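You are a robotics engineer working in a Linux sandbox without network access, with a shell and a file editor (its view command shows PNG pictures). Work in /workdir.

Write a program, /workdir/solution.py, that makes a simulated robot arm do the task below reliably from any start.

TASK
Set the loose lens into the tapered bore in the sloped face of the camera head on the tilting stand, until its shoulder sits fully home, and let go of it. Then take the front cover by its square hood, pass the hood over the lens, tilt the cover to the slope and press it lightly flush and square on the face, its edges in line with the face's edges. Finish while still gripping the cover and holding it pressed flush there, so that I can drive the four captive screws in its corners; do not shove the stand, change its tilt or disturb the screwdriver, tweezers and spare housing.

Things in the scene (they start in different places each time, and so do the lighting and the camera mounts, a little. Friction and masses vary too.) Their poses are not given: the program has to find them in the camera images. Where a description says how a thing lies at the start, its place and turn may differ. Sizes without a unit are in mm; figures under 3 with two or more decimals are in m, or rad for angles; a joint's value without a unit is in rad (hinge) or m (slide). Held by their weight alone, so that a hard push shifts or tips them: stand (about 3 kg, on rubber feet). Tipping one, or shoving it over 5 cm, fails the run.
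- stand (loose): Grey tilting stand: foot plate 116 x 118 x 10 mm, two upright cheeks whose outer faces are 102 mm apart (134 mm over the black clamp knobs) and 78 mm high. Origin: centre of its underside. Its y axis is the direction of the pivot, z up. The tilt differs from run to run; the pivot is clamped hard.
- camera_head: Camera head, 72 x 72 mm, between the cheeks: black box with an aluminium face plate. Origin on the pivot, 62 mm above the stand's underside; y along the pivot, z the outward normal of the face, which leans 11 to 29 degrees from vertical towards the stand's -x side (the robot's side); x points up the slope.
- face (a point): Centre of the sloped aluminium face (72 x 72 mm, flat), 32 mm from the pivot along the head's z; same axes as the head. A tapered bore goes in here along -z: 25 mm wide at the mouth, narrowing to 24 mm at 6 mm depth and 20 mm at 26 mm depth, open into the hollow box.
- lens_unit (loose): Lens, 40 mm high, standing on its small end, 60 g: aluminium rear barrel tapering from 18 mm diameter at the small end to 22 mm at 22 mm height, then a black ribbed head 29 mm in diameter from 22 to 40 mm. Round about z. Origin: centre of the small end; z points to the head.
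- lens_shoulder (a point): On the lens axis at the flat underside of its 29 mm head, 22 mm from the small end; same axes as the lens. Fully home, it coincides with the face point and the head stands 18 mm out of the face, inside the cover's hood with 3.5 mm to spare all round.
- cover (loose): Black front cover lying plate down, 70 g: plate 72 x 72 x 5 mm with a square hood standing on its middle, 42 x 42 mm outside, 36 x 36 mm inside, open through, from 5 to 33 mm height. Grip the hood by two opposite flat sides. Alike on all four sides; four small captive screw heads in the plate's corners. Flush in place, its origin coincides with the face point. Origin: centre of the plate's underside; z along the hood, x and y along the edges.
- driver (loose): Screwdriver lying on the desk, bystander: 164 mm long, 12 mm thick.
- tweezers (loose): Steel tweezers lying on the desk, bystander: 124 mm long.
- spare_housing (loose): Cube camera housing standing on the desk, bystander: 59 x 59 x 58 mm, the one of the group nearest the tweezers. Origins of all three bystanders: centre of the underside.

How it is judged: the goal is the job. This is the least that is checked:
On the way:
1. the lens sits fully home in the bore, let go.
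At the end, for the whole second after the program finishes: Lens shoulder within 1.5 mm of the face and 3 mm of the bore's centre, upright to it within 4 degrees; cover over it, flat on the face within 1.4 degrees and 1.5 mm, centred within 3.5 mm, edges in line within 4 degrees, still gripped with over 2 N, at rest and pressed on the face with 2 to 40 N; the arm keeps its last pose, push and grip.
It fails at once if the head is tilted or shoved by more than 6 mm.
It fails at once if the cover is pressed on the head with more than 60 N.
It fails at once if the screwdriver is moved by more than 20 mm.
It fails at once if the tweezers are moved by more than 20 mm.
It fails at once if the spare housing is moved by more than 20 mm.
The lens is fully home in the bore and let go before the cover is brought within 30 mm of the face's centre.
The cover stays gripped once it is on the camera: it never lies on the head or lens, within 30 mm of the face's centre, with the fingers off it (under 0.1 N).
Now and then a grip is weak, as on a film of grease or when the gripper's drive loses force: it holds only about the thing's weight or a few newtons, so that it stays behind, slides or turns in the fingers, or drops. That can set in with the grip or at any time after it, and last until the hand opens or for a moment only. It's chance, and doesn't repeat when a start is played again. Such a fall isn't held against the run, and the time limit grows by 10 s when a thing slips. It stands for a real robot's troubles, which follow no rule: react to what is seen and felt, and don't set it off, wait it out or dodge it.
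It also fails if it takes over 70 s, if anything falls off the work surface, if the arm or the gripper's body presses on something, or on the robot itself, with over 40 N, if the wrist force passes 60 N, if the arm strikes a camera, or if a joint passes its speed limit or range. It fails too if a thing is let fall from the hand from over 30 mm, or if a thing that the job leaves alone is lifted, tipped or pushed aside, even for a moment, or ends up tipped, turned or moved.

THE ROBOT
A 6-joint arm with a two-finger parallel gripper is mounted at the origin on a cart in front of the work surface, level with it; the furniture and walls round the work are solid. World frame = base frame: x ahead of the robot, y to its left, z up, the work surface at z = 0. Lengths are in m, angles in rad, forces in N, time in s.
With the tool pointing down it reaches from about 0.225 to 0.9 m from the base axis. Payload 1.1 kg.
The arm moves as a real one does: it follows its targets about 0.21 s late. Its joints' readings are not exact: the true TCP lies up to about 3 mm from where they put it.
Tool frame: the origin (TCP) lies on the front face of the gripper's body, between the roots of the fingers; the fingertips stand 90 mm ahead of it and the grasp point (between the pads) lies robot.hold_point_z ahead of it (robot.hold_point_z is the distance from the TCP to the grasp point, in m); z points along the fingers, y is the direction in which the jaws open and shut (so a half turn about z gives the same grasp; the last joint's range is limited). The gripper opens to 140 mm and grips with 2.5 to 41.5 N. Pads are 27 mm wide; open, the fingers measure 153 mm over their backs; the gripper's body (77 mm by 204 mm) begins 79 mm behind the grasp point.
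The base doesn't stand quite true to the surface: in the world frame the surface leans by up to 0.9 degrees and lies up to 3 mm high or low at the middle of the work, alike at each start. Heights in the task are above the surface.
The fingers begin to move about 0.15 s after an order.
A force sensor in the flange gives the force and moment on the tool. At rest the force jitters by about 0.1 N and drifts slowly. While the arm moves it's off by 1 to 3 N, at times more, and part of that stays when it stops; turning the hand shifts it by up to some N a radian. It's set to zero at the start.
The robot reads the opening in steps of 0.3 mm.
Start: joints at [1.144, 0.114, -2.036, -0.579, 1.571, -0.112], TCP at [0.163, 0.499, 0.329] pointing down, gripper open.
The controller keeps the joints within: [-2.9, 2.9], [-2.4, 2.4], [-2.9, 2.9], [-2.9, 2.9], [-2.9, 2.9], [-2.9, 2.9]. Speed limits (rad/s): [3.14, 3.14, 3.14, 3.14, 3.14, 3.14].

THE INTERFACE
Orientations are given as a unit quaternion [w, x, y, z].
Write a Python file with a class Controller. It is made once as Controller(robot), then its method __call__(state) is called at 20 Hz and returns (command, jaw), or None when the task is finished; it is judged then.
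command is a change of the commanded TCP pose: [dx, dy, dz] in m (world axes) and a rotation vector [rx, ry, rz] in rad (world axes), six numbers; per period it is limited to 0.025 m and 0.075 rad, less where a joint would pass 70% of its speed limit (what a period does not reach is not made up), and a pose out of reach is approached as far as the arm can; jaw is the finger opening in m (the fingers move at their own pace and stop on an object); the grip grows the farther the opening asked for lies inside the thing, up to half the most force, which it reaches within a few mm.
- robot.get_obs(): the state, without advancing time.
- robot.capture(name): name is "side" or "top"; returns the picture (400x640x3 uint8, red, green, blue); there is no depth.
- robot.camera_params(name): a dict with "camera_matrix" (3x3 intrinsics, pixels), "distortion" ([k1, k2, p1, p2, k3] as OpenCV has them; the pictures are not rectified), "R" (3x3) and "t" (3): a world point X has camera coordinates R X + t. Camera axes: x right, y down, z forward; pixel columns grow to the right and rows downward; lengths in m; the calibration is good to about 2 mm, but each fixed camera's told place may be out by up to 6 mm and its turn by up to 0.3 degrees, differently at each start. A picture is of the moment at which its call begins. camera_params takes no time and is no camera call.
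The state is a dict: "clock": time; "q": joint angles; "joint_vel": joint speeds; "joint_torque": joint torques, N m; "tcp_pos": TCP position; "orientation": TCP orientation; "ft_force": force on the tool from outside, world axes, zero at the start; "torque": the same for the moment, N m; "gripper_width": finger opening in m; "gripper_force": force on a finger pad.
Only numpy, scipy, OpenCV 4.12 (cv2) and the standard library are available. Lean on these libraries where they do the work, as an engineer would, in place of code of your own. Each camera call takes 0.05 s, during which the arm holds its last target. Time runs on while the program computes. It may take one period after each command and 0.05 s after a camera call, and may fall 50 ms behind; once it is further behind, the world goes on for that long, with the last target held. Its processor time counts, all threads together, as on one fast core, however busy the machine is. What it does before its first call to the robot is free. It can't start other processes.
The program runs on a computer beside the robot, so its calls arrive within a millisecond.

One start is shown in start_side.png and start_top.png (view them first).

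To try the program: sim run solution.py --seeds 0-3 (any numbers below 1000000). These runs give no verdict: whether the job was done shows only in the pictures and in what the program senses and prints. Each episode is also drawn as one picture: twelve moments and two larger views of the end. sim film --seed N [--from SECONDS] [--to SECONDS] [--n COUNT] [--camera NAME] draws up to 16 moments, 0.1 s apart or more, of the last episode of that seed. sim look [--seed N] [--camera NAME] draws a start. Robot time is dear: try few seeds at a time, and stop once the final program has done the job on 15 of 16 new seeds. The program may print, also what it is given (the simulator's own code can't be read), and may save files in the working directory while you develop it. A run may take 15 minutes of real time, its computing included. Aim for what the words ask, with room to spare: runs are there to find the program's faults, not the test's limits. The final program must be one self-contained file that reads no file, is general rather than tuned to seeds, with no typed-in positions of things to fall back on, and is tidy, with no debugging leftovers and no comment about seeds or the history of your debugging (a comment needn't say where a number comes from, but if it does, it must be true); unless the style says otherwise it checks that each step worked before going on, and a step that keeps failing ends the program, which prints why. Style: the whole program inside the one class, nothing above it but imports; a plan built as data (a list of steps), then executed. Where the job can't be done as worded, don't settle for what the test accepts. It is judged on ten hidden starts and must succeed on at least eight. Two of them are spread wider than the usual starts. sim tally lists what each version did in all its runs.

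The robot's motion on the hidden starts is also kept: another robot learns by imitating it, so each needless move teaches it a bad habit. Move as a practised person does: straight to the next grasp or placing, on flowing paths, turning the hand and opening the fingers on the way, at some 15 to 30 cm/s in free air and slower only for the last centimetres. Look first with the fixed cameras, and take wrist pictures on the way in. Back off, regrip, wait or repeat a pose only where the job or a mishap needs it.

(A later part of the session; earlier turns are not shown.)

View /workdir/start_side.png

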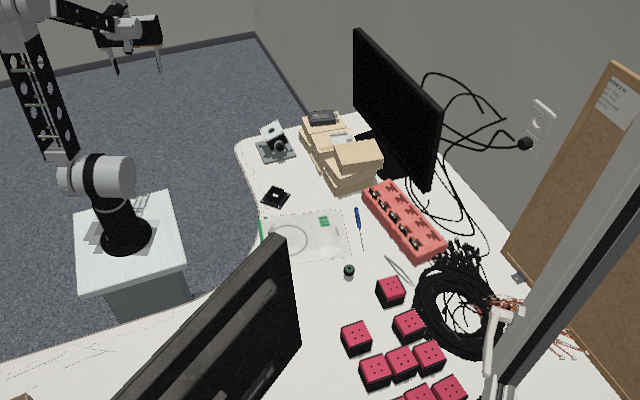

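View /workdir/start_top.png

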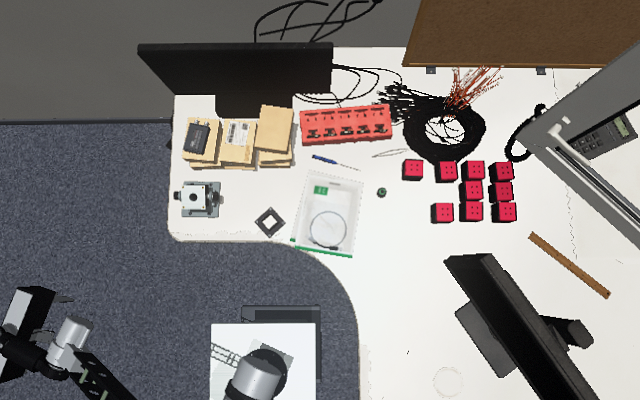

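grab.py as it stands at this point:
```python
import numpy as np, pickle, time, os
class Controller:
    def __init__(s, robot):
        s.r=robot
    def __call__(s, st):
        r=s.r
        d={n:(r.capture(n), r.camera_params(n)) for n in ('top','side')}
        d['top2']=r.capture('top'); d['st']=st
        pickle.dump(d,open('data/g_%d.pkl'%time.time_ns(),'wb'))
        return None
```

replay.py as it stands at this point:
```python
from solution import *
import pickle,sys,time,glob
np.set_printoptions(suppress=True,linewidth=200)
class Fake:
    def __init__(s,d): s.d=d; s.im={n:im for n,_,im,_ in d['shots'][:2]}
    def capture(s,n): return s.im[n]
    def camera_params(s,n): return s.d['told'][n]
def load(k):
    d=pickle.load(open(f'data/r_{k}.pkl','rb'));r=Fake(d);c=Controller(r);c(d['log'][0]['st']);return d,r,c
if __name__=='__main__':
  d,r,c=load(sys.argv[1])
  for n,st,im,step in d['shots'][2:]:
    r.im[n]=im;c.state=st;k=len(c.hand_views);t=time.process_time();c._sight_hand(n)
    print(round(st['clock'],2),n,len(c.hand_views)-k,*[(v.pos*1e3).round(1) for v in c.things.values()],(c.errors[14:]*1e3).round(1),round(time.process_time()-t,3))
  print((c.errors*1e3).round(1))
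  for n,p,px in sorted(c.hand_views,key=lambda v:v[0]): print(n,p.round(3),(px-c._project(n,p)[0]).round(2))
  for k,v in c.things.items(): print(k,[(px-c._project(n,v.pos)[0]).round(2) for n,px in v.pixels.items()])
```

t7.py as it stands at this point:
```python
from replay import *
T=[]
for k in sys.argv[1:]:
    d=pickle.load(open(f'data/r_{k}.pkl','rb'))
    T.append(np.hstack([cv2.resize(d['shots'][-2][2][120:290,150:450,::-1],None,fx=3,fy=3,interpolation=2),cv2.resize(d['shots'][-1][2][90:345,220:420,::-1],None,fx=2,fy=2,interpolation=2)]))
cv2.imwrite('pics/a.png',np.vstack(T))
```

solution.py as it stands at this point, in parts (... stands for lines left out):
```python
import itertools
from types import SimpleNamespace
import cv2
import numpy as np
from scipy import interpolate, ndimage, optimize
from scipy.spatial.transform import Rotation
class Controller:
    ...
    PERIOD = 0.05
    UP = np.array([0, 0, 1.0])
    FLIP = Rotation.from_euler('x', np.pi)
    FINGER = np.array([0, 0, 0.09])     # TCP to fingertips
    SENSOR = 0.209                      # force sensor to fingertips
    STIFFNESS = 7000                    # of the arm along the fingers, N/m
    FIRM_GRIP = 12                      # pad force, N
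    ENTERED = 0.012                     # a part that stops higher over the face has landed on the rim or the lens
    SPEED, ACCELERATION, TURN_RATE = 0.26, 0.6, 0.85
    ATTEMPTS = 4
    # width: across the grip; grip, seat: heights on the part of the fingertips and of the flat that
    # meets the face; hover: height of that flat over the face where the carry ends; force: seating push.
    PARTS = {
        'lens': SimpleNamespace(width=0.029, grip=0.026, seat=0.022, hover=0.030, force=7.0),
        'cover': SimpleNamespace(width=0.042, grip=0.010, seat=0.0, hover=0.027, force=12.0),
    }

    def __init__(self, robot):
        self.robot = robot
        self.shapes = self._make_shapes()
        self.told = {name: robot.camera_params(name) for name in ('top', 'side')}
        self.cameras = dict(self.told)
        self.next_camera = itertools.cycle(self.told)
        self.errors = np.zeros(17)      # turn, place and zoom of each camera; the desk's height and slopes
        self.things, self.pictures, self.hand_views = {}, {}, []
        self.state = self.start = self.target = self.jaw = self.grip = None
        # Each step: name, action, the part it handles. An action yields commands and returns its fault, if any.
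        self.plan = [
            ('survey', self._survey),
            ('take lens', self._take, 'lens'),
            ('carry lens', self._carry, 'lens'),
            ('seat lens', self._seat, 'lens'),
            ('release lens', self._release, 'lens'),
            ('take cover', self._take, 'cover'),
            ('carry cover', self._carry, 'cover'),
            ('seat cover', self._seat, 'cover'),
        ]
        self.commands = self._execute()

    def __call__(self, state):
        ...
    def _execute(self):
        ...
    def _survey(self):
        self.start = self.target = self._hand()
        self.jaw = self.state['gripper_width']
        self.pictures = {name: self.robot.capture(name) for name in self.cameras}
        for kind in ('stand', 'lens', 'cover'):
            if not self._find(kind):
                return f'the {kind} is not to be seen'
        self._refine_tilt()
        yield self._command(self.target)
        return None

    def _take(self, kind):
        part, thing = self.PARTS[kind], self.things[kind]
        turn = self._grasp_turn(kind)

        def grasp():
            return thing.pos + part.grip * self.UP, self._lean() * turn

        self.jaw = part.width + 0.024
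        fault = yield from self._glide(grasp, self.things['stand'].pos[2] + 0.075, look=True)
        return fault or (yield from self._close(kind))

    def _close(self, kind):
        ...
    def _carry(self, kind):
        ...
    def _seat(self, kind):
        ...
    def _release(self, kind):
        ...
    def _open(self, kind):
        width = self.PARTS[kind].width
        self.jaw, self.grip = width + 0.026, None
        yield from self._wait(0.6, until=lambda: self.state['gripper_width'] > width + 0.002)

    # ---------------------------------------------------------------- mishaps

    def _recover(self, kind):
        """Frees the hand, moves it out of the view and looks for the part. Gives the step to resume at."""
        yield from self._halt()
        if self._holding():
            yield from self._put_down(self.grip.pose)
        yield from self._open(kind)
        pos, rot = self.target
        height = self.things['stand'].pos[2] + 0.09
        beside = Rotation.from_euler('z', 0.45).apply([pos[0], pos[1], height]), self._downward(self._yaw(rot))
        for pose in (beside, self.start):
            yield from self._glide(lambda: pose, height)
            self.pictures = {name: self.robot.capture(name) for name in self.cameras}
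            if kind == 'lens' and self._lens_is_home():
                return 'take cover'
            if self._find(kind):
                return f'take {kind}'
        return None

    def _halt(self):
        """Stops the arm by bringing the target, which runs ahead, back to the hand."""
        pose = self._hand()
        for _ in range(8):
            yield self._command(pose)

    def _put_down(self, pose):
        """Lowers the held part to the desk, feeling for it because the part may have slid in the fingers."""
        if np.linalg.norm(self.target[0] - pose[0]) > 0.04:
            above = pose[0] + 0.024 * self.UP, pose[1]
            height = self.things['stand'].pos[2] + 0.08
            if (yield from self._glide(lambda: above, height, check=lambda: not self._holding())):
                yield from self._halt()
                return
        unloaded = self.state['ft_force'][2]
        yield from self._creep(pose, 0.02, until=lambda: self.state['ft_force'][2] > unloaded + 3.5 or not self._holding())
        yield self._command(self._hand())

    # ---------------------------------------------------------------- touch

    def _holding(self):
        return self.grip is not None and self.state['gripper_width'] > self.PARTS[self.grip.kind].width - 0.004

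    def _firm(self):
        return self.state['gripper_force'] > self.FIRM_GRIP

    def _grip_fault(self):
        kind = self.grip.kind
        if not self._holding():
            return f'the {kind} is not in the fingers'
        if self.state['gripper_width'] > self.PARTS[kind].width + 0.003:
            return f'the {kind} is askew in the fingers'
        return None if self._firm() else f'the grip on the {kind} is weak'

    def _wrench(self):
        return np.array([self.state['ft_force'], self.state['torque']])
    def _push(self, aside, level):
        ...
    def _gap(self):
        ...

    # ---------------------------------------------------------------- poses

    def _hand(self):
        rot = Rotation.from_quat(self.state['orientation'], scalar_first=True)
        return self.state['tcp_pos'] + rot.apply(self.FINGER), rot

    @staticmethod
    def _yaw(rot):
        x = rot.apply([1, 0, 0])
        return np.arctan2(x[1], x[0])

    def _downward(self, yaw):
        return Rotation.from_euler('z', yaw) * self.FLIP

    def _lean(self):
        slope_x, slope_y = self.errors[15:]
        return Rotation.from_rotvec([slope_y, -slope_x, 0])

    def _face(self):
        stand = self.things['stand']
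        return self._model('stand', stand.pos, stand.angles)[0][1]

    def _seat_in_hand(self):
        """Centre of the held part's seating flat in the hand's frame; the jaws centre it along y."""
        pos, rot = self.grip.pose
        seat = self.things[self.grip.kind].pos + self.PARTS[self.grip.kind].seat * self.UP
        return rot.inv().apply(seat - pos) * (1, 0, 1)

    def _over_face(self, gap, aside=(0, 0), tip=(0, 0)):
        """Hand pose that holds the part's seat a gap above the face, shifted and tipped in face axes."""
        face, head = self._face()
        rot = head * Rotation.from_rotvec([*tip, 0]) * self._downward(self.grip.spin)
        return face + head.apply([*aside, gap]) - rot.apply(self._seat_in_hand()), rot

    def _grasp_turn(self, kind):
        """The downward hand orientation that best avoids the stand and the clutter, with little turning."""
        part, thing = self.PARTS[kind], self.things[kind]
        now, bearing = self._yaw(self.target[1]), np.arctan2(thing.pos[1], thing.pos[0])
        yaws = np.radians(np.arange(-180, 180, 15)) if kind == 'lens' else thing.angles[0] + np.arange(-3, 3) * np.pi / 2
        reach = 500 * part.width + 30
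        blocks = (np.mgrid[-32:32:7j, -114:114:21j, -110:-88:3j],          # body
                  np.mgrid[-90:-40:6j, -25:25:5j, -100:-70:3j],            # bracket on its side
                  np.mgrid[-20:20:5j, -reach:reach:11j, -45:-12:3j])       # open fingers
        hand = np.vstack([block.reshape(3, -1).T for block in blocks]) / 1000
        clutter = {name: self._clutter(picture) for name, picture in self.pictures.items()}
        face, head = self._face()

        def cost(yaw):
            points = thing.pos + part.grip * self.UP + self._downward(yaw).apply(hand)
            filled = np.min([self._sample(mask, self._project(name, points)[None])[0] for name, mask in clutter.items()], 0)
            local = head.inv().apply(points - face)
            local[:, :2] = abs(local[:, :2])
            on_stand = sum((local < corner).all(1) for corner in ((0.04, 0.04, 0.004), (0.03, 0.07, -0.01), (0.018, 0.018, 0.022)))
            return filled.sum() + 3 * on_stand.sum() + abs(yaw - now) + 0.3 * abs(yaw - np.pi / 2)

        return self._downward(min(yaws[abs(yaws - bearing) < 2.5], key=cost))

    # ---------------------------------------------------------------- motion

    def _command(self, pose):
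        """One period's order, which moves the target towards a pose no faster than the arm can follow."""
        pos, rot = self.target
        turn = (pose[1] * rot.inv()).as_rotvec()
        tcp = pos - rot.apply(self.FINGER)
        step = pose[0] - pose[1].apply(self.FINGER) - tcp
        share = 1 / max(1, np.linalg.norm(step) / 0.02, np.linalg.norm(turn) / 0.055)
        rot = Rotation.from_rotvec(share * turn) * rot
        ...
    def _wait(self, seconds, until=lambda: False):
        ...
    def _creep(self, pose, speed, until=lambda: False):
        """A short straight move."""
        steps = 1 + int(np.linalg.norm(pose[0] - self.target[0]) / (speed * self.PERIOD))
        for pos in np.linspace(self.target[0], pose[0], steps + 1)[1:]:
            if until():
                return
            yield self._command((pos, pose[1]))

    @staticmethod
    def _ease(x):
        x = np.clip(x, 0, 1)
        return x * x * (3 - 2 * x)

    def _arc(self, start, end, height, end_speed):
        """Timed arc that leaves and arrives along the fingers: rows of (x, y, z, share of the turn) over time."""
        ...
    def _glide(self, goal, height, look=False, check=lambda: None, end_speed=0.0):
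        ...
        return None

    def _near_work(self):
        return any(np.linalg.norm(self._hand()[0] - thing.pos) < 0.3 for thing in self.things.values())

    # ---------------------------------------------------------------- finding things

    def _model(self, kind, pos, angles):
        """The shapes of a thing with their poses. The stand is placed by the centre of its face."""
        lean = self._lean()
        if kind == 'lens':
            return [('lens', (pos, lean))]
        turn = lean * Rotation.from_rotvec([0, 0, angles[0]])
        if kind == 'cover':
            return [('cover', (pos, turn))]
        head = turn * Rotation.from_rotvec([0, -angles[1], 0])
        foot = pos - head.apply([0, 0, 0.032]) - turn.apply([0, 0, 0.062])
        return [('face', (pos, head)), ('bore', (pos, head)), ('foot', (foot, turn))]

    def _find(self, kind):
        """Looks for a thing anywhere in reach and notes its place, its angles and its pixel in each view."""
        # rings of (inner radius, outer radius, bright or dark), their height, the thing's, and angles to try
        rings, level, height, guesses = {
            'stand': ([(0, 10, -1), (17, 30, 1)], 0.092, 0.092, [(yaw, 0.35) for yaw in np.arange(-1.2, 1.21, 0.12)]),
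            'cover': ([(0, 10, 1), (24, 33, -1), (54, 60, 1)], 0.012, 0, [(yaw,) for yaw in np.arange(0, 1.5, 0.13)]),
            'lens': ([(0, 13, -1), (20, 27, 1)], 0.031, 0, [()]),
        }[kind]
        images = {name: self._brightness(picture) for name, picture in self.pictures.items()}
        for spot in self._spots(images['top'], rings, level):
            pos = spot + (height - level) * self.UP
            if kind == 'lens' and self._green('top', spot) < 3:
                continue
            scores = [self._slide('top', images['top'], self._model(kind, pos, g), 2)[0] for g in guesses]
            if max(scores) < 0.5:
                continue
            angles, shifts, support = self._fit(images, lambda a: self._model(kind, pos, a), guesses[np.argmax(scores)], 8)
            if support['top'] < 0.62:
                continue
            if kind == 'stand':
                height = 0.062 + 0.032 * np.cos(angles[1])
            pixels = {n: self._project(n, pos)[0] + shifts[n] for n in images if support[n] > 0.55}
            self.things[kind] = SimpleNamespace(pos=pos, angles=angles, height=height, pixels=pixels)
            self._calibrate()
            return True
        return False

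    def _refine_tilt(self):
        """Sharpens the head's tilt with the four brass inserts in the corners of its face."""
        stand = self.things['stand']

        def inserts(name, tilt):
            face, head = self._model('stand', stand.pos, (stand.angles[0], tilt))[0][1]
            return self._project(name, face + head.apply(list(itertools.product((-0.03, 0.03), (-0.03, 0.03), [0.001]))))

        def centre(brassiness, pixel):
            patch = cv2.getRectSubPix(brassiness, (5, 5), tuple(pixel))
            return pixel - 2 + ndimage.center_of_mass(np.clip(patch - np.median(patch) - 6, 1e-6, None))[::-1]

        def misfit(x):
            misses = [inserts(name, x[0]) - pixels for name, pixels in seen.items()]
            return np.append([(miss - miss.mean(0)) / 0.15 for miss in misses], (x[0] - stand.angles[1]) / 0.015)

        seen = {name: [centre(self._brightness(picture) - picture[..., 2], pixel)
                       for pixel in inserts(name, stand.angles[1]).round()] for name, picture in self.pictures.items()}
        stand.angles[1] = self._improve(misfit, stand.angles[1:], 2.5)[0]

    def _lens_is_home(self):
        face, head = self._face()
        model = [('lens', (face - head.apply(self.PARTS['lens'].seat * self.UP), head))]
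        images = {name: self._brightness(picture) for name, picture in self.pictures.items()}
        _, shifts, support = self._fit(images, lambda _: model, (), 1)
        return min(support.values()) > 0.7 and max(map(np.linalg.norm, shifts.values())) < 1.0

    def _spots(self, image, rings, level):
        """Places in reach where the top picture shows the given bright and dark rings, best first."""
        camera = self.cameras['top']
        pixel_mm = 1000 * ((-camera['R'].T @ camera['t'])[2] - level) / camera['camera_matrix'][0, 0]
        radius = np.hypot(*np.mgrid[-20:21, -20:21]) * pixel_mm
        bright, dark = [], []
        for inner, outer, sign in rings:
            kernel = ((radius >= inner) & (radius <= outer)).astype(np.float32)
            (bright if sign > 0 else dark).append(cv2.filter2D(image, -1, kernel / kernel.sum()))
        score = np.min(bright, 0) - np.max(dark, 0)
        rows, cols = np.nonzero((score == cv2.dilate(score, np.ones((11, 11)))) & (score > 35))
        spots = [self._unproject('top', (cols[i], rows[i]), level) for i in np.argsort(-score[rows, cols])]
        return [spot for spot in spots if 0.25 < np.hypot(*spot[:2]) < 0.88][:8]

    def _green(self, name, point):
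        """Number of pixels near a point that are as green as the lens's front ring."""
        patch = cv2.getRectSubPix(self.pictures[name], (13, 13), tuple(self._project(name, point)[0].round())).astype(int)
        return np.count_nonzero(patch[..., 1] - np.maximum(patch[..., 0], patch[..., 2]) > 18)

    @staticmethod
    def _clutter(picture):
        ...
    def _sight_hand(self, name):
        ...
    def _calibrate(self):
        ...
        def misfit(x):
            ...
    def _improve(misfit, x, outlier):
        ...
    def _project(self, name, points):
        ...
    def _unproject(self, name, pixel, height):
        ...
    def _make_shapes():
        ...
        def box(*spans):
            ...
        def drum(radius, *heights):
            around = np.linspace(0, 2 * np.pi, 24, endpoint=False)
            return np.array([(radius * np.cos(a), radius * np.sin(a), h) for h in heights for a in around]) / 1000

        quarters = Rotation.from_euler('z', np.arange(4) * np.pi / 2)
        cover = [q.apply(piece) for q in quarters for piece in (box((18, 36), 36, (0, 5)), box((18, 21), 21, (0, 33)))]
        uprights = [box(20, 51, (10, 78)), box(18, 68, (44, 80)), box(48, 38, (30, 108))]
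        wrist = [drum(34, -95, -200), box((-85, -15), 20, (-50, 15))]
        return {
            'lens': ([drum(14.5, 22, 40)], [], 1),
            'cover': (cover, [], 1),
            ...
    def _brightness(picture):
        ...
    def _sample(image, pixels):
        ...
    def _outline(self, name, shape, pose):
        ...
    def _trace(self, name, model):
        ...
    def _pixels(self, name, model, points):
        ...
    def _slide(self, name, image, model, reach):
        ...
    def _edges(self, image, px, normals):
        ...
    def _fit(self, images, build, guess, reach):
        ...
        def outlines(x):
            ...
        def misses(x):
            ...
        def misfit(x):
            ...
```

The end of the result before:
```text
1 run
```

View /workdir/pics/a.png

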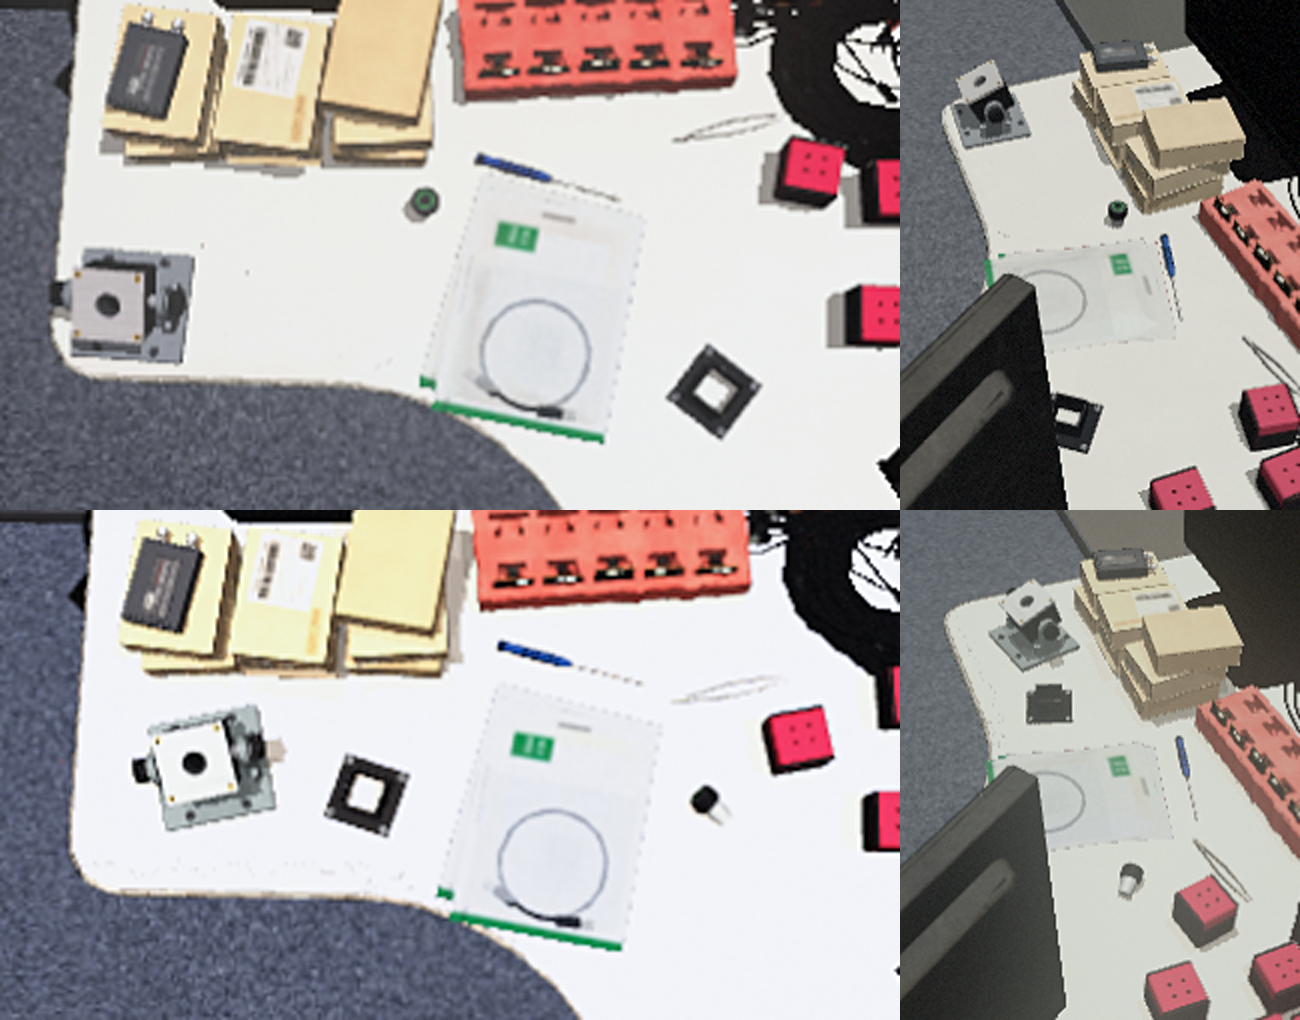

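```bash
cd /workdir; sim run grab.py --seeds 100-139 | tail -1
python3 - <<'E'
s=open('solution.py').read()
a=s.index("    def _model(");b=s.index("    def _lens_is_home")
s=s[:a]+'''    def _model(self, kind, pos, angles):
        """The shapes of a thing with their poses. The stand is placed by its face, a fallen lens by its head."""
        lean = self._lean()
        if kind == 'lens':
            return [('lens', (pos, lean))]
        turn = lean * Rotation.from_rotvec([0, 0, angles[0]])
        if kind == 'cover':
            return [('cover', (pos, turn))]
        if kind == 'fallen lens':
            lying = turn * Rotation.from_rotvec([0, np.pi / 2, 0])
            pose = pos - lying.apply([0, 0, 0.031]), lying
            return [('lens', pose), ('barrel', pose)]
        head = turn * Rotation.from_rotvec([0, -angles[1], 0])
        foot = pos - head.apply([0, 0, 0.032]) - turn.apply([0, 0, 0.062])
        return [('face', (pos, head)), ('bore', (pos, head)), ('foot', (foot, turn))]

    def _find(self, kind):
        """Looks for a thing anywhere in reach and notes its place, its angles and its pixel in each view."""
        look = self.LOOKS[kind]
        images = {name: self._brightness(picture) for name, picture in self.pictures.items()}

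        def contrast(name, pos, angles, reach):
            return self._slide(name, images[name], self._model(kind, pos, angles), reach)[0]

        places = [spot + (look.height - look.level) * self.UP
                  for spot in self._spots(images['top'], look.rings, look.level) if self._colour_fits(kind, spot)]
        trials = [(contrast('top', pos, angles, 2), pos, angles) for pos in places[:4] for angles in look.angles]
        if not trials:
            return False
        trials.sort(key=lambda trial: -trial[0])
        score, pos, angles = max(trials[:6], key=lambda trial: trial[0] + 0.5 * contrast('side', *trial[1:], 7))
        angles, shifts, support = self._fit(images, lambda a: self._model(kind, pos, a), angles, 7)
        if score < 0.3 or support['top'] < 0.55:
            return False
        height = 0.062 + 0.032 * np.cos(angles[1]) if kind == 'stand' else look.height
        pixels = {name: self._project(name, pos)[0] + shifts[name] for name in images if support[name] >= 0.55}
        self.things[kind] = SimpleNamespace(pos=pos, angles=angles, height=height, pixels=pixels)
        self._calibrate()
        return True

    def _colour_fits(self, kind, spot):
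        """A standing lens is green in a black rim; a fallen one is black where the desk was bare at first."""
        if 'lens' not in kind:
            return True
        pixel = tuple(self._project('top', spot)[0].round())
        now, before = (cv2.getRectSubPix(p, (17, 17), pixel).astype(float) for p in (self.pictures['top'], self.first_view))
        core, light = now[4:-4, 4:-4], np.percentile(now.max(2), 90)
        black = np.mean(core.max(2) < 0.42 * light) > 0.3
        green = np.count_nonzero(core[..., 1] - core[..., [0, 2]].max(2) > 0.06 * light) > 12
        if kind == 'lens':
            return black and green
        return black and not green and abs(now - before)[4:-4, 4:-4].mean() > 0.08 * light

    def _refine_face(self):
        """Sharpens the face's tilt and place with the four brass inserts in its corners."""
        stand = self.things['stand']

        def inserts(name, tilt):
            face, head = self._model('stand', stand.pos, (stand.angles[0], tilt))[0][1]
            return self._project(name, face + head.apply(list(itertools.product((-0.03, 0.03), (-0.03, 0.03), [0]))))

        def centre(brassiness, pixel):
            patch = cv2.getRectSubPix(brassiness, (5, 5), tuple(pixel))
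            return pixel - 2 + ndimage.center_of_mass(np.clip(patch - np.median(patch) - 6, 1e-6, None))[::-1]

        def misfit(x):
            misses = [(inserts(name, x[0]) + shift - seen[name]) / 0.15 for name, shift in zip(seen, x[1:].reshape(2, 2))]
            return np.append(misses, (x - by_outline) / (0.015, 0.15, 0.15, 0.15, 0.15))

        seen = {name: [centre(self._brightness(picture) - picture[..., 2], pixel)
                       for pixel in inserts(name, stand.angles[1]).round()] for name, picture in self.pictures.items()}
        by_outline = np.r_[stand.angles[1], np.zeros(4)]
        best = self._improve(misfit, by_outline, 2.5)
        stand.angles[1] = best[0]
        stand.pixels = {name: self._project(name, stand.pos)[0] + shift for name, shift in zip(seen, best[1:].reshape(2, 2))}
        self._calibrate()

'''+s[b:]
a=s.index("    def _green(");b=s.index("    @staticmethod\n    def _clutter")
s=s[:a]+s[b:]
s=s.replace("self._refine_tilt()","self._refine_face()").replace("< 0.88][:8]","< 0.88][:20]")
s=s.replace("        for kind in ('stand', 'lens', 'cover'):","        self.first_view = self.pictures['top']\n        self.clutter = {name: self._clutter(picture) for name, picture in self.pictures.items()}\n        for kind in ('stand', 'lens', 'cover'):")
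s=s.replace("self.things, self.pictures, self.hand_views = {}, {}, []","self.things, self.pictures, self.clutter, self.hand_views = {}, {}, {}, []").replace("self.jaw = self.grip = None","self.jaw = self.grip = self.first_view = None")
s=s.replace('''    def __init__(''','''    # rings: (inner mm, outer mm, bright or dark) round a thing seen from above; level: their height;
    # height: that of the point the thing is placed by; angles: first guesses of its turn (and tilt).
    LOOKS = {
        'stand': SimpleNamespace(rings=[(0, 10, -1), (17, 30, 1)], level=0.092, height=0.092,
                                 angles=[(yaw, 0.35) for yaw in np.arange(-1.2, 1.21, 0.12)]),
        'cover': SimpleNamespace(rings=[(0, 10, 1), (24, 33, -1), (54, 60, 1)], level=0.012, height=0,
                                 angles=np.arange(0, 1.5, 0.13)[:, None]),
        'lens': SimpleNamespace(rings=[(0, 13, -1), (20, 27, 1)], level=0.031, height=0, angles=[()]),
        'fallen lens': SimpleNamespace(rings=[(0, 10, -1), (20, 27, 1)], level=0.0145, height=0.0145,
                                       angles=np.radians(np.arange(-180, 180, 15))[:, None]),
    }

    def __init__(''')
s=s.replace("            'cover': (cover, [], 1),","            'barrel': ([np.vstack([drum(9, 0), drum(11, 22)])], [drum(15.5, 21, 40)], 1),\n            'cover': (cover, [], 1),")
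a=s.index("    def _grasp_turn(");b=s.index("    # ---------------------------------------------------------------- motion")
s=s[:a]+'''    def _grasp_turn(self, kind):
        """The downward hand orientation to take a part with: any for the lens, square to the hood for the cover."""
        thing = self.things[kind]
        yaws = np.radians(np.arange(0, 360, 15)) if kind == 'lens' else thing.angles[0] + np.arange(4) * np.pi / 2
        poses = [(thing.pos + self.PARTS[kind].grip * self.UP, self._downward(yaw)) for yaw in yaws]
        return min(poses, key=lambda pose: self._awkwardness(kind, pose))[1]

    def _awkwardness(self, kind, pose):
        """Cost of a hand pose: nearness to obstacles, turning to get there, and the last joint's range."""
        yaw, bearing = self._yaw(pose[1]), np.arctan2(pose[0][1], pose[0][0])
        turning = abs(yaw - self._yaw(self.target[1])) + 0.3 * abs(yaw - np.pi / 2)
        return self._obstruction(kind, pose) + turning + 1000 * (abs(yaw - bearing) > 2.5)

    def _obstruction(self, kind, pose):
        """How many points of the open hand, with a margin, lie in the stand or on clutter in both pictures."""
        reach = 500 * self.PARTS[kind].width + 30
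        blocks = (np.mgrid[-32:32:7j, -114:114:21j, -110:-88:3j],          # body
                  np.mgrid[-70:-40:4j, -25:25:5j, -100:-75:3j],            # bracket on its side
                  np.mgrid[-20:20:5j, -reach:reach:11j, -45:-12:3j])       # fingers
        points = pose[0] + pose[1].apply(np.vstack([block.reshape(3, -1).T for block in blocks]) / 1000)
        filled = np.min([self._sample(mask, self._project(name, points)[None]) for name, mask in self.clutter.items()], 0)
        face, head = self._face()
        local = head.inv().apply(points - face)
        local[:, :2] = abs(local[:, :2])
        corners = (0.04, 0.04, 0.004), (0.03, 0.07, -0.01), (0.018, 0.018, 0.022)      # head, knobs, seated lens
        return filled.sum() + 3 * sum((local < corner).all(1).sum() for corner in corners)

'''+s[b:]
a=s.index("    def _recover(");b=s.index("    def _halt(")
s=s[:a]+'''    def _recover(self, kind):
        """Frees the hand and finds the part again, standing a fallen lens up. Gives the step to resume at."""
        yield from self._halt()
        if self._holding():
            yield from self._put_down(self.grip.pose, self._travel_height())
        for _ in range(self.ATTEMPTS):
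            yield from self._open(kind)
            found = yield from self._look_for(kind)
            if found != 'fallen lens':
                return {'seated lens': 'take cover', kind: f'take {kind}'}.get(found)
            if fault := (yield from self._stand_lens_up()):
                print(f"{self.state['clock']:.1f} s, stand lens up: {fault}")
                yield from self._halt()
        return None

    def _look_for(self, kind):
        """Moves the arm out of the cameras' way, farther if need be, and tells how the part lies."""
        (x, y, _), rot = self.target
        height, radius, bearing = self._travel_height() + 0.015, min(np.hypot(x, y), 0.55), np.arctan2(y, x) + 0.45
        beside = np.array([radius * np.cos(bearing), radius * np.sin(bearing), height]), self._downward(self._yaw(rot))
        for pose in (beside, self.start):
            yield from self._glide(lambda: pose, height)
            self.pictures = {name: self.robot.capture(name) for name in self.cameras}
            if kind == 'lens' and self._lens_is_home():
                return 'seated lens'
            for guise in ('lens', 'fallen lens') if kind == 'lens' else (kind,):
                if self._find(guise):
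                    return guise
        return None

    def _stand_lens_up(self):
        """Takes a fallen lens by its head with the hand leaning one way, and sets it down leaning the other."""
        fallen, part = self.things['fallen lens'], self.PARTS['lens']
        origin, lying = self._model('fallen lens', fallen.pos, fallen.angles)[0][1]
        tips, slant = np.array([-0.0025, 0, 0.024]), Rotation.from_euler('y', -np.pi / 4)       # in the lens's frame
        grasps = [(origin + lying.apply(tips), lying * slant * self._downward(yaw)) for yaw in (0, np.pi)]
        grasp = min(grasps, key=lambda pose: self._awkwardness('lens', pose))
        if self._obstruction('lens', grasp) > 60:
            return 'there is no room for the hand'
        self.jaw = part.width + 0.02
        if fault := (yield from self._glide(lambda: grasp, 0.07)) or (yield from self._close('lens')):
            return fault
        spot = fallen.pos - (fallen.height + 0.003) * self.UP
        spins = Rotation.from_euler('z', fallen.angles[0] + np.radians([0, -45, 45, -90, 90]))
        places = [(spot + spin.apply(tips), spin * lying.inv() * grasp[1]) for spin in spins]
        yield from self._put_down(min(places, key=lambda pose: self._awkwardness('lens', pose)), 0.06)
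        return None

'''+s[b:]
s=s.replace("def _put_down(self, pose):","def _put_down(self, pose, height):").replace("            height = self.things['stand'].pos[2] + 0.08\n","")
s=s.replace("if np.linalg.norm(self.target[0] - pose[0]) > 0.04:","if np.linalg.norm(self.target[0] - pose[0]) > 0.04 or (self.target[1] * pose[1].inv()).magnitude() > 0.1:")
s=s.replace("self.things['stand'].pos[2] + 0.075","self._travel_height()")
s=s.replace("    def _seat_in_hand(",'''    def _travel_height(self):
        return self.things['stand'].pos[2] + 0.075

    def _seat_in_hand(''')
s=s.replace('''            yield from self._put_down(self.grip.pose, self._travel_height())
''','''            lifted_only = np.linalg.norm((self.target[0] - self.grip.pose[0])[:2]) < 0.02
            yield from self._put_down(self.grip.pose, 0 if lifted_only else self._travel_height())
''')
open('solution.py','w').write(s)
E
cat > t8.py <<'E'
from replay import *
S=[]
for f in sorted(glob.glob('data/g_*')):
    d=pickle.load(open(f,'rb'));S.append(dict(told={n:d[n][1] for n in('top','side')},shots=[(n,0,d[n][0],0) for n in('top','side')],log=[dict(st=d['st'])]))
for f in sorted(glob.glob('data/r_*')): S.append(pickle.load(open(f,'rb')))
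S=list({d['told']['top']['t'][0]:d for d in S}.values());T=[]
for i,d in enumerate(S):
    c=Controller(Fake(d));sup=[];f=c._fit
    def fit(*a):
        r=f(*a);sup.append('%.2f:%.2f/%.2f s%.0f'%(c._slide('top',a[0]['top'],a[1](a[2]),2)[0],*r[2].values(),abs(r[1]['side']).max()));return r
    c._fit=fit;t=time.process_time();c(d['log'][0]['st']);t=time.process_time()-t
    if len(c.things)<3: print(i,'MISSED',sup);continue
    G=[(c.things[k].pos+c.PARTS[k].grip*c.UP,c._grasp_turn(k)) for k in('lens','cover')]
    p=c.pictures['top'];now=cv2.getRectSubPix(p,(17,17),tuple(c._project('top',c.things['lens'].pos+(0,0,.031))[0].round())).astype(float);core=now[4:-4,4:-4];L=np.percentile(now.max(2),90)
    print(i,'%.2f'%t,*sup,*[(v.pos*1e3).round().astype(int) for v in c.things.values()],np.degrees(c.things['stand'].angles).round(),[(round(np.degrees(c._yaw(g[1]))),round(c._obstruction(k,g))) for k,g in zip(('lens','cover'),G)],'blk %.2f grn %d'%(np.percentile(core.max(2),30)/L,np.count_nonzero(core[...,1]-core[...,[0,2]].max(2)>.06*L)))
    im=p[...,::-1].copy()
    for v in c.things.values(): cv2.circle(im,tuple(c._project('top',v.pos)[0].round().astype(int)),2,(0,0,255),-1)
    for g in G: cv2.polylines(im,[c._project('top',g[0]+g[1].apply([(-.021,-.102,-.1),(.021,-.102,-.1),(.021,.102,-.1),(-.021,.102,-.1)])).astype(np.int32)],True,(255,0,0))
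    T.append(im[130:260,160:440])
while len(T)%7:T.append(T[0]*0)
cv2.imwrite('pics/a.png',np.vstack([np.hstack(T[i:i+7]) for i in range(0,len(T),7)]))
d,r,c=load(165157);c.hand_views=d['views'];c._calibrate();c.pictures={n:im for n,_,im,_ in d['shots'][-2:]}
print(c._lens_is_home(),c._find('lens'),c._find('fallen lens'),c.things.get('fallen lens'))
E
python3 t8.py
```

View /workdir/pics/a.png

```text
40 run
0 0.55 0.83:0.96/0.71 s3 0.95:0.78/1.00 s1 0.94:0.95/0.96 s1 [529 127  92] [557 -66   0] [ 485 -399   -1] [-5. 24.] [(30, 0), (71, 0)] blk 0.27 grn 31
1 0.53 0.72:0.91/0.78 s2 0.94:1.00/0.97 s1 0.94:0.96/0.98 s1 [521 174  93] [ 618 -269    0] [561 -53   1] [-3. 21.] [(15, 0), (-13, 5)] blk 0.23 grn 27
2 0.53 0.88:0.98/0.82 s3 0.95:1.00/0.83 s3 0.94:0.93/0.99 s1 [504 145  93] [ 455 -468   -5] [504  -5  -1] [21. 17.] [(75, 0), (-10, 0)] blk 0.23 grn 32
3 0.54 0.72:0.99/0.74 s1 0.99:1.00/1.00 s0 0.94:1.00/0.68 s1 [528 111  93] [434   0   0] [ 406 -389    0] [11. 13.] [(75, 0), (46, 0)] blk 0.27 grn 29
4 0.54 0.75:0.95/0.71 s0 0.97:1.00/1.00 s1 0.96:1.00/0.78 s1 [505 137  94] [513 -68   0] [ 415 -377   -3] [-4. 21.] [(45, 0), (30, 0)] blk 0.30 grn 36
5 0.54 0.69:0.96/0.85 s2 0.97:1.00/0.97 s1 0.96:0.98/0.97 s2 [465 161  96] [571 -75   1] [ 576 -396   -2] [ 3. 12.] [(15, 3), (105, 2)] blk 0.30 grn 32
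6 0.54 0.78:0.97/0.89 s1 0.93:1.00/1.00 s0 0.87:1.00/0.99 s0 [494 182  92] [ 418 -442    0] [471 -28   1] [ 5. 27.] [(75, 0), (115, 0)] blk 0.38 grn 31
7 0.54 0.85:0.93/0.74 s2 0.97:0.88/0.98 s2 0.96:1.00/0.99 s1 [530 128  94] [ 486 -465   -3] [472  -3   1] [ 1. 17.] [(90, 1), (60, 0)] blk 0.18 grn 33
8 0.55 0.75:0.95/0.98 s2 0.97:1.00/1.00 s1 0.96:0.97/1.00 s2 [478 213  91] [467 -43  -1] [ 458 -414   -2] [17. 26.] [(75, 0), (65, 0)] blk 0.29 grn 31
9 0.55 0.83:0.95/0.81 s2 0.96:1.00/0.97 s0 0.93:0.94/0.98 s1 [497 173  95] [553  54   1] [ 441 -377   -1] [-1. 19.] [(0, 0), (67, 0)] blk 0.34 grn 26
10 0.54 0.82:0.96/0.97 s5 0.97:1.00/0.97 s2 0.94:0.99/0.97 s1 [493 208  94] [ 455 -367   -3] [486  59   1] [16. 23.] [(75, 0), (69, 0)] blk 0.30 grn 31
11 0.55 0.66:0.84/0.88 s2 0.98:1.00/0.97 s0 0.93:1.00/0.77 s2 [516 231  96] [478  48   2] [ 386 -474   -2] [-4. 13.] [(90, 0), (-56, 0)] blk 0.21 grn 28
12 0.54 0.83:0.97/0.96 s0 0.57:0.65/0.16 s8 0.89:0.97/0.97 s1 [521 223  93] [ 367 -224    0] [495  -4   0] [10. 19.] [(75, 0), (66, 1)] blk 0.35 grn 32
13 0.54 0.70:0.87/0.69 s4 0.89:0.94/0.97 s2 0.90:1.00/0.98 s1 [513 121  91] [ 497 -375   -3] [552 -56  -2] [ 3. 22.] [(75, 0), (39, 2)] blk 0.36 grn 28
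14 0.54 0.80:0.94/0.94 s3 0.97:1.00/0.98 s3 0.94:0.99/0.99 s1 [475 201  95] [ 511 -425   -5] [551 -23   1] [19. 26.] [(75, 0), (-9, 0)] blk 0.27 grn 32
15 0.54 0.78:0.93/0.97 s0 0.97:1.00/0.75 s3 0.95:1.00/0.98 s0 [507 222  94] [ 407 -360   -4] [557  87   0] [11. 16.] [(75, 0), (-5, 12)] blk 0.35 grn 35
0.0 s, survey: the lens is not to be seen
0.0 s, survey: the lens is not to be seen
0.0 s, survey: the lens is not to be seen
0.0 s, survey: the lens is not to be seen
Giving up: "survey" failed 4 times.
16 MISSED ['0.73:0.85/0.69 s2', '0.73:0.84/0.70 s1', '0.73:0.84/0.70 s1', '0.73:0.84/0.69 s1']
17 0.55 0.81:0.94/0.78 s0 0.96:0.91/1.00 s1 0.96:0.95/0.98 s1 [463 173  94] [576 -24   0] [ 479 -394   -1] [-2. 17.] [(15, 56), (99, 0)] blk 0.27 grn 32
18 0.55 0.82:0.97/0.77 s3 0.96:1.00/1.00 s1 0.95:0.98/0.82 s2 [477 115  93] [585 -49   0] [ 427 -375    0] [15. 20.] [(15, 64), (32, 0)] blk 0.26 grn 30
0.0 s, survey: the stand is not to be seen
0.0 s, survey: the stand is not to be seen
0.0 s, survey: the stand is not to be seen
0.0 s, survey: the stand is not to be seen
Giving up: "survey" failed 4 times.
19 MISSED ['0.16:0.24/0.11 s1', '0.16:0.24/0.11 s1', '0.16:0.24/0.11 s1', '0.16:0.24/0.11 s1']
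20 0.55 0.79:0.94/0.80 s3 0.97:0.94/1.00 s1 0.95:0.99/0.78 s3 [534 139  93] [528  22  -1] [ 394 -443   -6] [ 9. 19.] [(30, 6), (36, 0)] blk 0.33 grn 31
21 0.45 0.74:0.93/0.82 s3 0.96:1.00/0.81 s2 0.95:0.92/0.99 s1 [498 184  95] [529  85   2] [ 620 -364   -1] [ 4. 15.] [(135, 33), (-17, 7)] blk 0.26 grn 27
22 0.37 0.82:0.97/0.88 s3 0.99:1.00/0.93 s0 0.94:0.99/0.95 s0 [528 167  94] [ 452 -366    0] [558  10   2] [ 4. 21.] [(75, 0), (20, 25)] blk 0.24 grn 32
23 0.36 0.67:0.89/0.89 s4 0.96:1.00/0.97 s0 0.94:0.96/0.75 s1 [476 219  93] [503 -70   0] [ 379 -485   -2] [ 9. 15.] [(60, 0), (-44, 0)] blk 0.23 grn 30
24 0.36 0.88:0.97/0.88 s2 0.98:1.00/0.45 s2 0.94:1.00/0.96 s1 [495 166  93] [ 375 -436    0] [512  19   1] [13. 25.] [(75, 0), (-25, 6)] blk 0.22 grn 29
25 0.38 0.73:0.90/0.91 s2 0.97:1.00/1.00 s1 0.96:0.99/0.98 s1 [535 221  94] [528 -33  -1] [ 626 -350   -3] [-5. 12.] [(30, 0), (45, 6)] blk 0.24 grn 31
26 0.46 0.80:0.95/0.99 s3 0.97:1.00/0.92 s2 0.94:0.99/0.96 s0 [490 223  93] [ 565 -398   -3] [534  54   0] [12. 20.] [(75, 0), (6, 0)] blk 0.32 grn 25
0.0 s, survey: the stand is not to be seen
0.0 s, survey: the stand is not to be seen
0.0 s, survey: the stand is not to be seen
0.0 s, survey: the stand is not to be seen
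Giving up: "survey" failed 4 times.
27 MISSED ['0.19:0.15/0.10 s7', '0.19:0.15/0.10 s7', '0.19:0.15/0.10 s7', '0.19:0.15/0.10 s7']
28 0.37 0.82:0.97/0.78 s3 0.98:1.00/1.00 s1 0.95:0.96/0.99 s0 [504 115  94] [ 507 -455    0] [502 -58   1] [14. 22.] [(75, 1), (-14, 0)] blk 0.23 grn 32
29 0.39 0.82:0.97/0.99 s0 0.95:1.00/0.97 s1 0.89:0.97/0.97 s2 [521 211  94] [567  30   0] [ 591 -346   -2] [21. 21.] [(0, 3), (20, 4)] blk 0.38 grn 33
30 0.39 0.83:0.92/0.84 s2 0.97:1.00/0.26 s1 0.96:1.00/0.98 s1 [499 202  93] [ 380 -307   -1] [456  67   0] [ 5. 20.] [(75, 0), (106, 0)] blk 0.27 grn 31
31 0.41 0.81:0.96/0.69 s4 0.95:1.00/1.00 s0 0.95:1.00/1.00 s1 [529 111  93] [518 -41   0] [ 454 -358   -2] [ 0. 20.] [(30, 0), (50, 0)] blk 0.25 grn 30
32 0.37 0.80:0.93/0.90 s1 0.98:0.97/0.93 s2 0.96:1.00/0.99 s1 [498 230  94] [ 463 -383   -3] [530  58   1] [-1. 24.] [(75, 0), (44, 17)] blk 0.26 grn 31
33 0.47 0.86:1.00/0.75 s3 0.98:0.97/0.75 s1 0.90:1.00/0.97 s0 [483  89  92] [ 402 -368   -1] [525 -54   0] [13. 21.] [(75, 0), (-27, 3)] blk 0.30 grn 35
34 0.41 0.85:0.97/0.76 s2 0.90:0.94/0.97 s1 0.94:0.98/0.98 s1 [469 108  94] [496 -32   1] [ 521 -451    1] [11. 21.] [(45, 0), (97, 0)] blk 0.33 grn 23
35 0.45 0.82:0.97/0.72 s3 0.95:1.00/1.00 s1 0.91:0.93/0.97 s1 [498 115  92] [ 528 -465   -2] [539 -47   0] [ 0. 25.] [(90, 0), (16, 0)] blk 0.36 grn 26
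36 0.54 0.69:0.82/0.87 s1 0.98:1.00/0.97 s1 0.94:1.00/0.96 s3 [524 220  95] [482  64   0] [ 524 -397   -4] [-0. 12.] [(75, 0), (67, 0)] blk 0.25 grn 32
37 0.38 0.83:0.96/0.91 s5 0.98:0.84/1.00 s2 0.96:0.99/0.99 s1 [479 201  94] [ 546 -417   -3] [465 -49   0] [15. 23.] [(90, 0), (66, 0)] blk 0.23 grn 34
38 0.35 0.74:0.93/0.95 s2 0.93:1.00/1.00 s0 0.88:0.99/0.97 s0 [535 240  94] [ 528 -339   -1] [479 104   0] [-1. 13.] [(75, 0), (102, 0)] blk 0.39 grn 30
39 0.37 0.77:0.99/0.78 s2 0.98:1.00/0.91 s1 0.95:1.00/0.98 s0 [500 108  95] [ 429 -493   -2] [541 -48   1] [22. 14.] [(75, 0), (32, 0)] blk 0.19 grn 28
40 0.37 0.80:0.96/0.92 s1 0.97:1.00/1.00 s0 0.83:0.85/0.39 s1 [488 183  93] [533  66   0] [ 389 -317   -1] [20. 17.] [(-15, 0), (19, 0)] blk 0.28 grn 25
41 0.39 0.73:0.92/0.90 s1 0.98:1.00/1.00 s0 0.95:0.99/0.99 s1 [468 229  93] [529 -82  -1] [ 514 -460   -2] [ 6. 12.] [(60, 0), (93, 0)] blk 0.23 grn 26
42 0.40 0.82:0.92/0.73 s1 0.96:1.00/0.97 s0 0.94:0.97/0.97 s1 [488  80  92] [510 -38   0] [ 560 -360   -1] [21. 22.] [(30, 0), (80, 0)] blk 0.20 grn 33
43 0.42 0.69:0.94/0.89 s1 0.95:1.00/0.97 s1 0.94:0.98/0.99 s1 [514 202  94] [462  19   0] [ 452 -460   -1] [-1. 13.] [(75, 0), (-65, 0)] blk 0.26 grn 31
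44 0.44 0.85:0.95/0.76 s2 0.98:1.00/0.93 s3 0.94:0.99/0.94 s0 [511 148  93] [ 553 -460   -5] [498  -6   0] [ 6. 24.] [(90, 0), (55, 0)] blk 0.23 grn 29
45 0.43 0.84:0.95/0.92 s4 0.97:1.00/0.93 s1 0.95:1.00/0.96 s2 [493 168  93] [ 457 -385   -1] [547  32   1] [20. 25.] [(75, 0), (42, 48)] blk 0.26 grn 32
46 0.38 0.72:0.94/0.83 s3 0.98:1.00/0.97 s1 0.92:1.00/0.94 s1 [501 166  92] [ 486 -438   -3] [517 -22  -1] [11. 21.] [(75, 0), (6, 0)] blk 0.27 grn 30
47 0.45 0.80:0.96/0.97 s4 0.98:1.00/1.00 s0 0.90:1.00/0.20 s1 [536 211  96] [505  50   2] [ 380 -357    0] [17. 16.] [(30, 0), (31, 0)] blk 0.24 grn 32
48 0.46 0.76:0.94/0.98 s3 0.95:0.97/1.00 s0 0.93:1.00/0.99 s1 [500 210  95] [ 425 -363    0] [502  32   2] [23. 15.] [(75, 0), (-32, 0)] blk 0.30 grn 30
49 0.46 0.84:0.97/0.77 s1 0.97:1.00/1.00 s2 0.95:1.00/0.95 s1 [530 163  93] [ 579 -325   -3] [496 -30   0] [ 5. 25.] [(45, 0), (98, 0)] blk 0.34 grn 32
50 0.36 0.83:0.96/0.98 s2 0.97:1.00/0.93 s2 0.94:1.00/0.97 s0 [488 200  94] [ 401 -374   -4] [472   0   0] [12. 19.] [(75, 0), (119, 0)] blk 0.24 grn 33
51 0.43 0.75:0.97/0.94 s2 0.93:0.88/1.00 s1 0.93:0.98/0.96 s1 [475 205  93] [ 454 -475   -3] [496 -53   1] [21. 27.] [(45, 1), (-6, 0)] blk 0.39 grn 23
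52 0.39 0.75:0.94/0.89 s1 0.93:0.94/1.00 s1 0.96:0.97/0.96 s0 [505 195  90] [428  24   0] [ 447 -391    0] [-3. 27.] [(75, 0), (43, 0)] blk 0.30 grn 28
53 0.37 0.67:0.90/0.88 s1 0.98:1.00/1.00 s2 0.96:0.99/0.97 s1 [529 222  94] [ 433 -308   -4] [560   9   1] [-3. 28.] [(75, 0), (-1, 0)] blk 0.26 grn 30
54 0.39 0.75:0.94/0.76 s3 0.97:1.00/1.00 s0 0.92:0.98/1.00 s1 [504 155  95] [567  35   1] [ 567 -417   -2] [ 2. 12.] [(0, 0), (56, 1)] blk 0.32 grn 24
55 0.45 0.84:0.96/0.96 s2 0.95:0.91/0.95 s2 0.94:0.96/0.98 s1 [471 211  92] [ 597 -314   -3] [505  10  -1] [19. 23.] [(30, 0), (12, 0)] blk 0.22 grn 30
56 0.44 0.85:0.97/0.75 s3 0.93:0.97/1.00 s1 0.88:0.99/0.98 s2 [523 139  92] [537 -52  -1] [ 439 -435   -4] [ 9. 21.] [(30, 0), (95, 0)] blk 0.39 grn 30
57 0.43 0.69:0.94/0.90 s1 0.91:0.97/0.55 s2 0.93:0.99/0.94 s0 [522 197  94] [ 384 -372   -3] [522 -17  -1] [ 5. 15.] [(75, 0), (141, 14)] blk 0.32 grn 33
58 0.43 0.78:0.96/0.68 s0 0.96:1.00/1.00 s1 0.88:0.97/0.97 s1 [479  96  93] [435 -20   0] [ 614 -356   -2] [-4. 21.] [(75, 0), (41, 10)] blk 0.39 grn 30
59 0.45 0.75:0.92/0.84 s0 0.95:0.91/0.98 s3 0.94:1.00/1.00 s1 [515 221  95] [ 433 -441   -5] [540  36   0] [-4. 17.] [(90, 0), (-18, 0)] blk 0.29 grn 32
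60 0.45 0.81:1.00/0.68 s1 0.97:1.00/1.00 s1 0.97:1.00/0.99 s0 [476  68  92] [ 568 -377   -1] [563 -76   0] [ 4. 21.] [(60, 0), (-1, 2)] blk 0.28 grn 35
61 0.41 0.83:0.98/0.77 s1 0.95:0.91/0.57 s2 0.92:0.92/0.99 s1 [500 110  92] [ 388 -363   -4] [460 -48   0] [15. 27.] [(75, 0), (72, 0)] blk 0.37 grn 24
62 0.43 0.82:0.93/0.86 s1 0.99:1.00/0.93 s2 0.93:0.97/0.98 s1 [523 158  95] [ 471 -482   -3] [506  -5   1] [13. 20.] [(60, 1), (-18, 0)] blk 0.28 grn 31
63 0.43 0.83:0.95/0.91 s3 0.98:1.00/0.97 s2 0.97:1.00/0.99 s1 [505 242  94] [ 556 -356   -3] [549  86   0] [-1. 18.] [(75, 0), (-24, 3)] blk 0.25 grn 31
0.0 s, survey: the stand is not to be seen
0.0 s, survey: the stand is not to be seen
0.0 s, survey: the stand is not to be seen
0.0 s, survey: the stand is not to be seen
Giving up: "survey" failed 4 times.
64 MISSED ['0.21:0.21/0.15 s7', '0.21:0.21/0.15 s7', '0.21:0.21/0.15 s7', '0.21:0.21/0.15 s7']
65 0.39 0.65:0.93/0.98 s3 0.87:1.00/0.97 s1 0.87:0.97/0.43 s1 [514 212  95] [518  64   1] [ 370 -435    0] [ 5. 11.] [(15, 0), (84, 0)] blk 0.34 grn 31
False False True namespace(pos=array([ 0.504889  , -0.36006226,  0.01039865]), angles=array([0.91462737]), height=0.0145, pixels={'top': array([384.15448179, 216.23266543]), 'side': array([335.18995848, 272.45698753])})
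```

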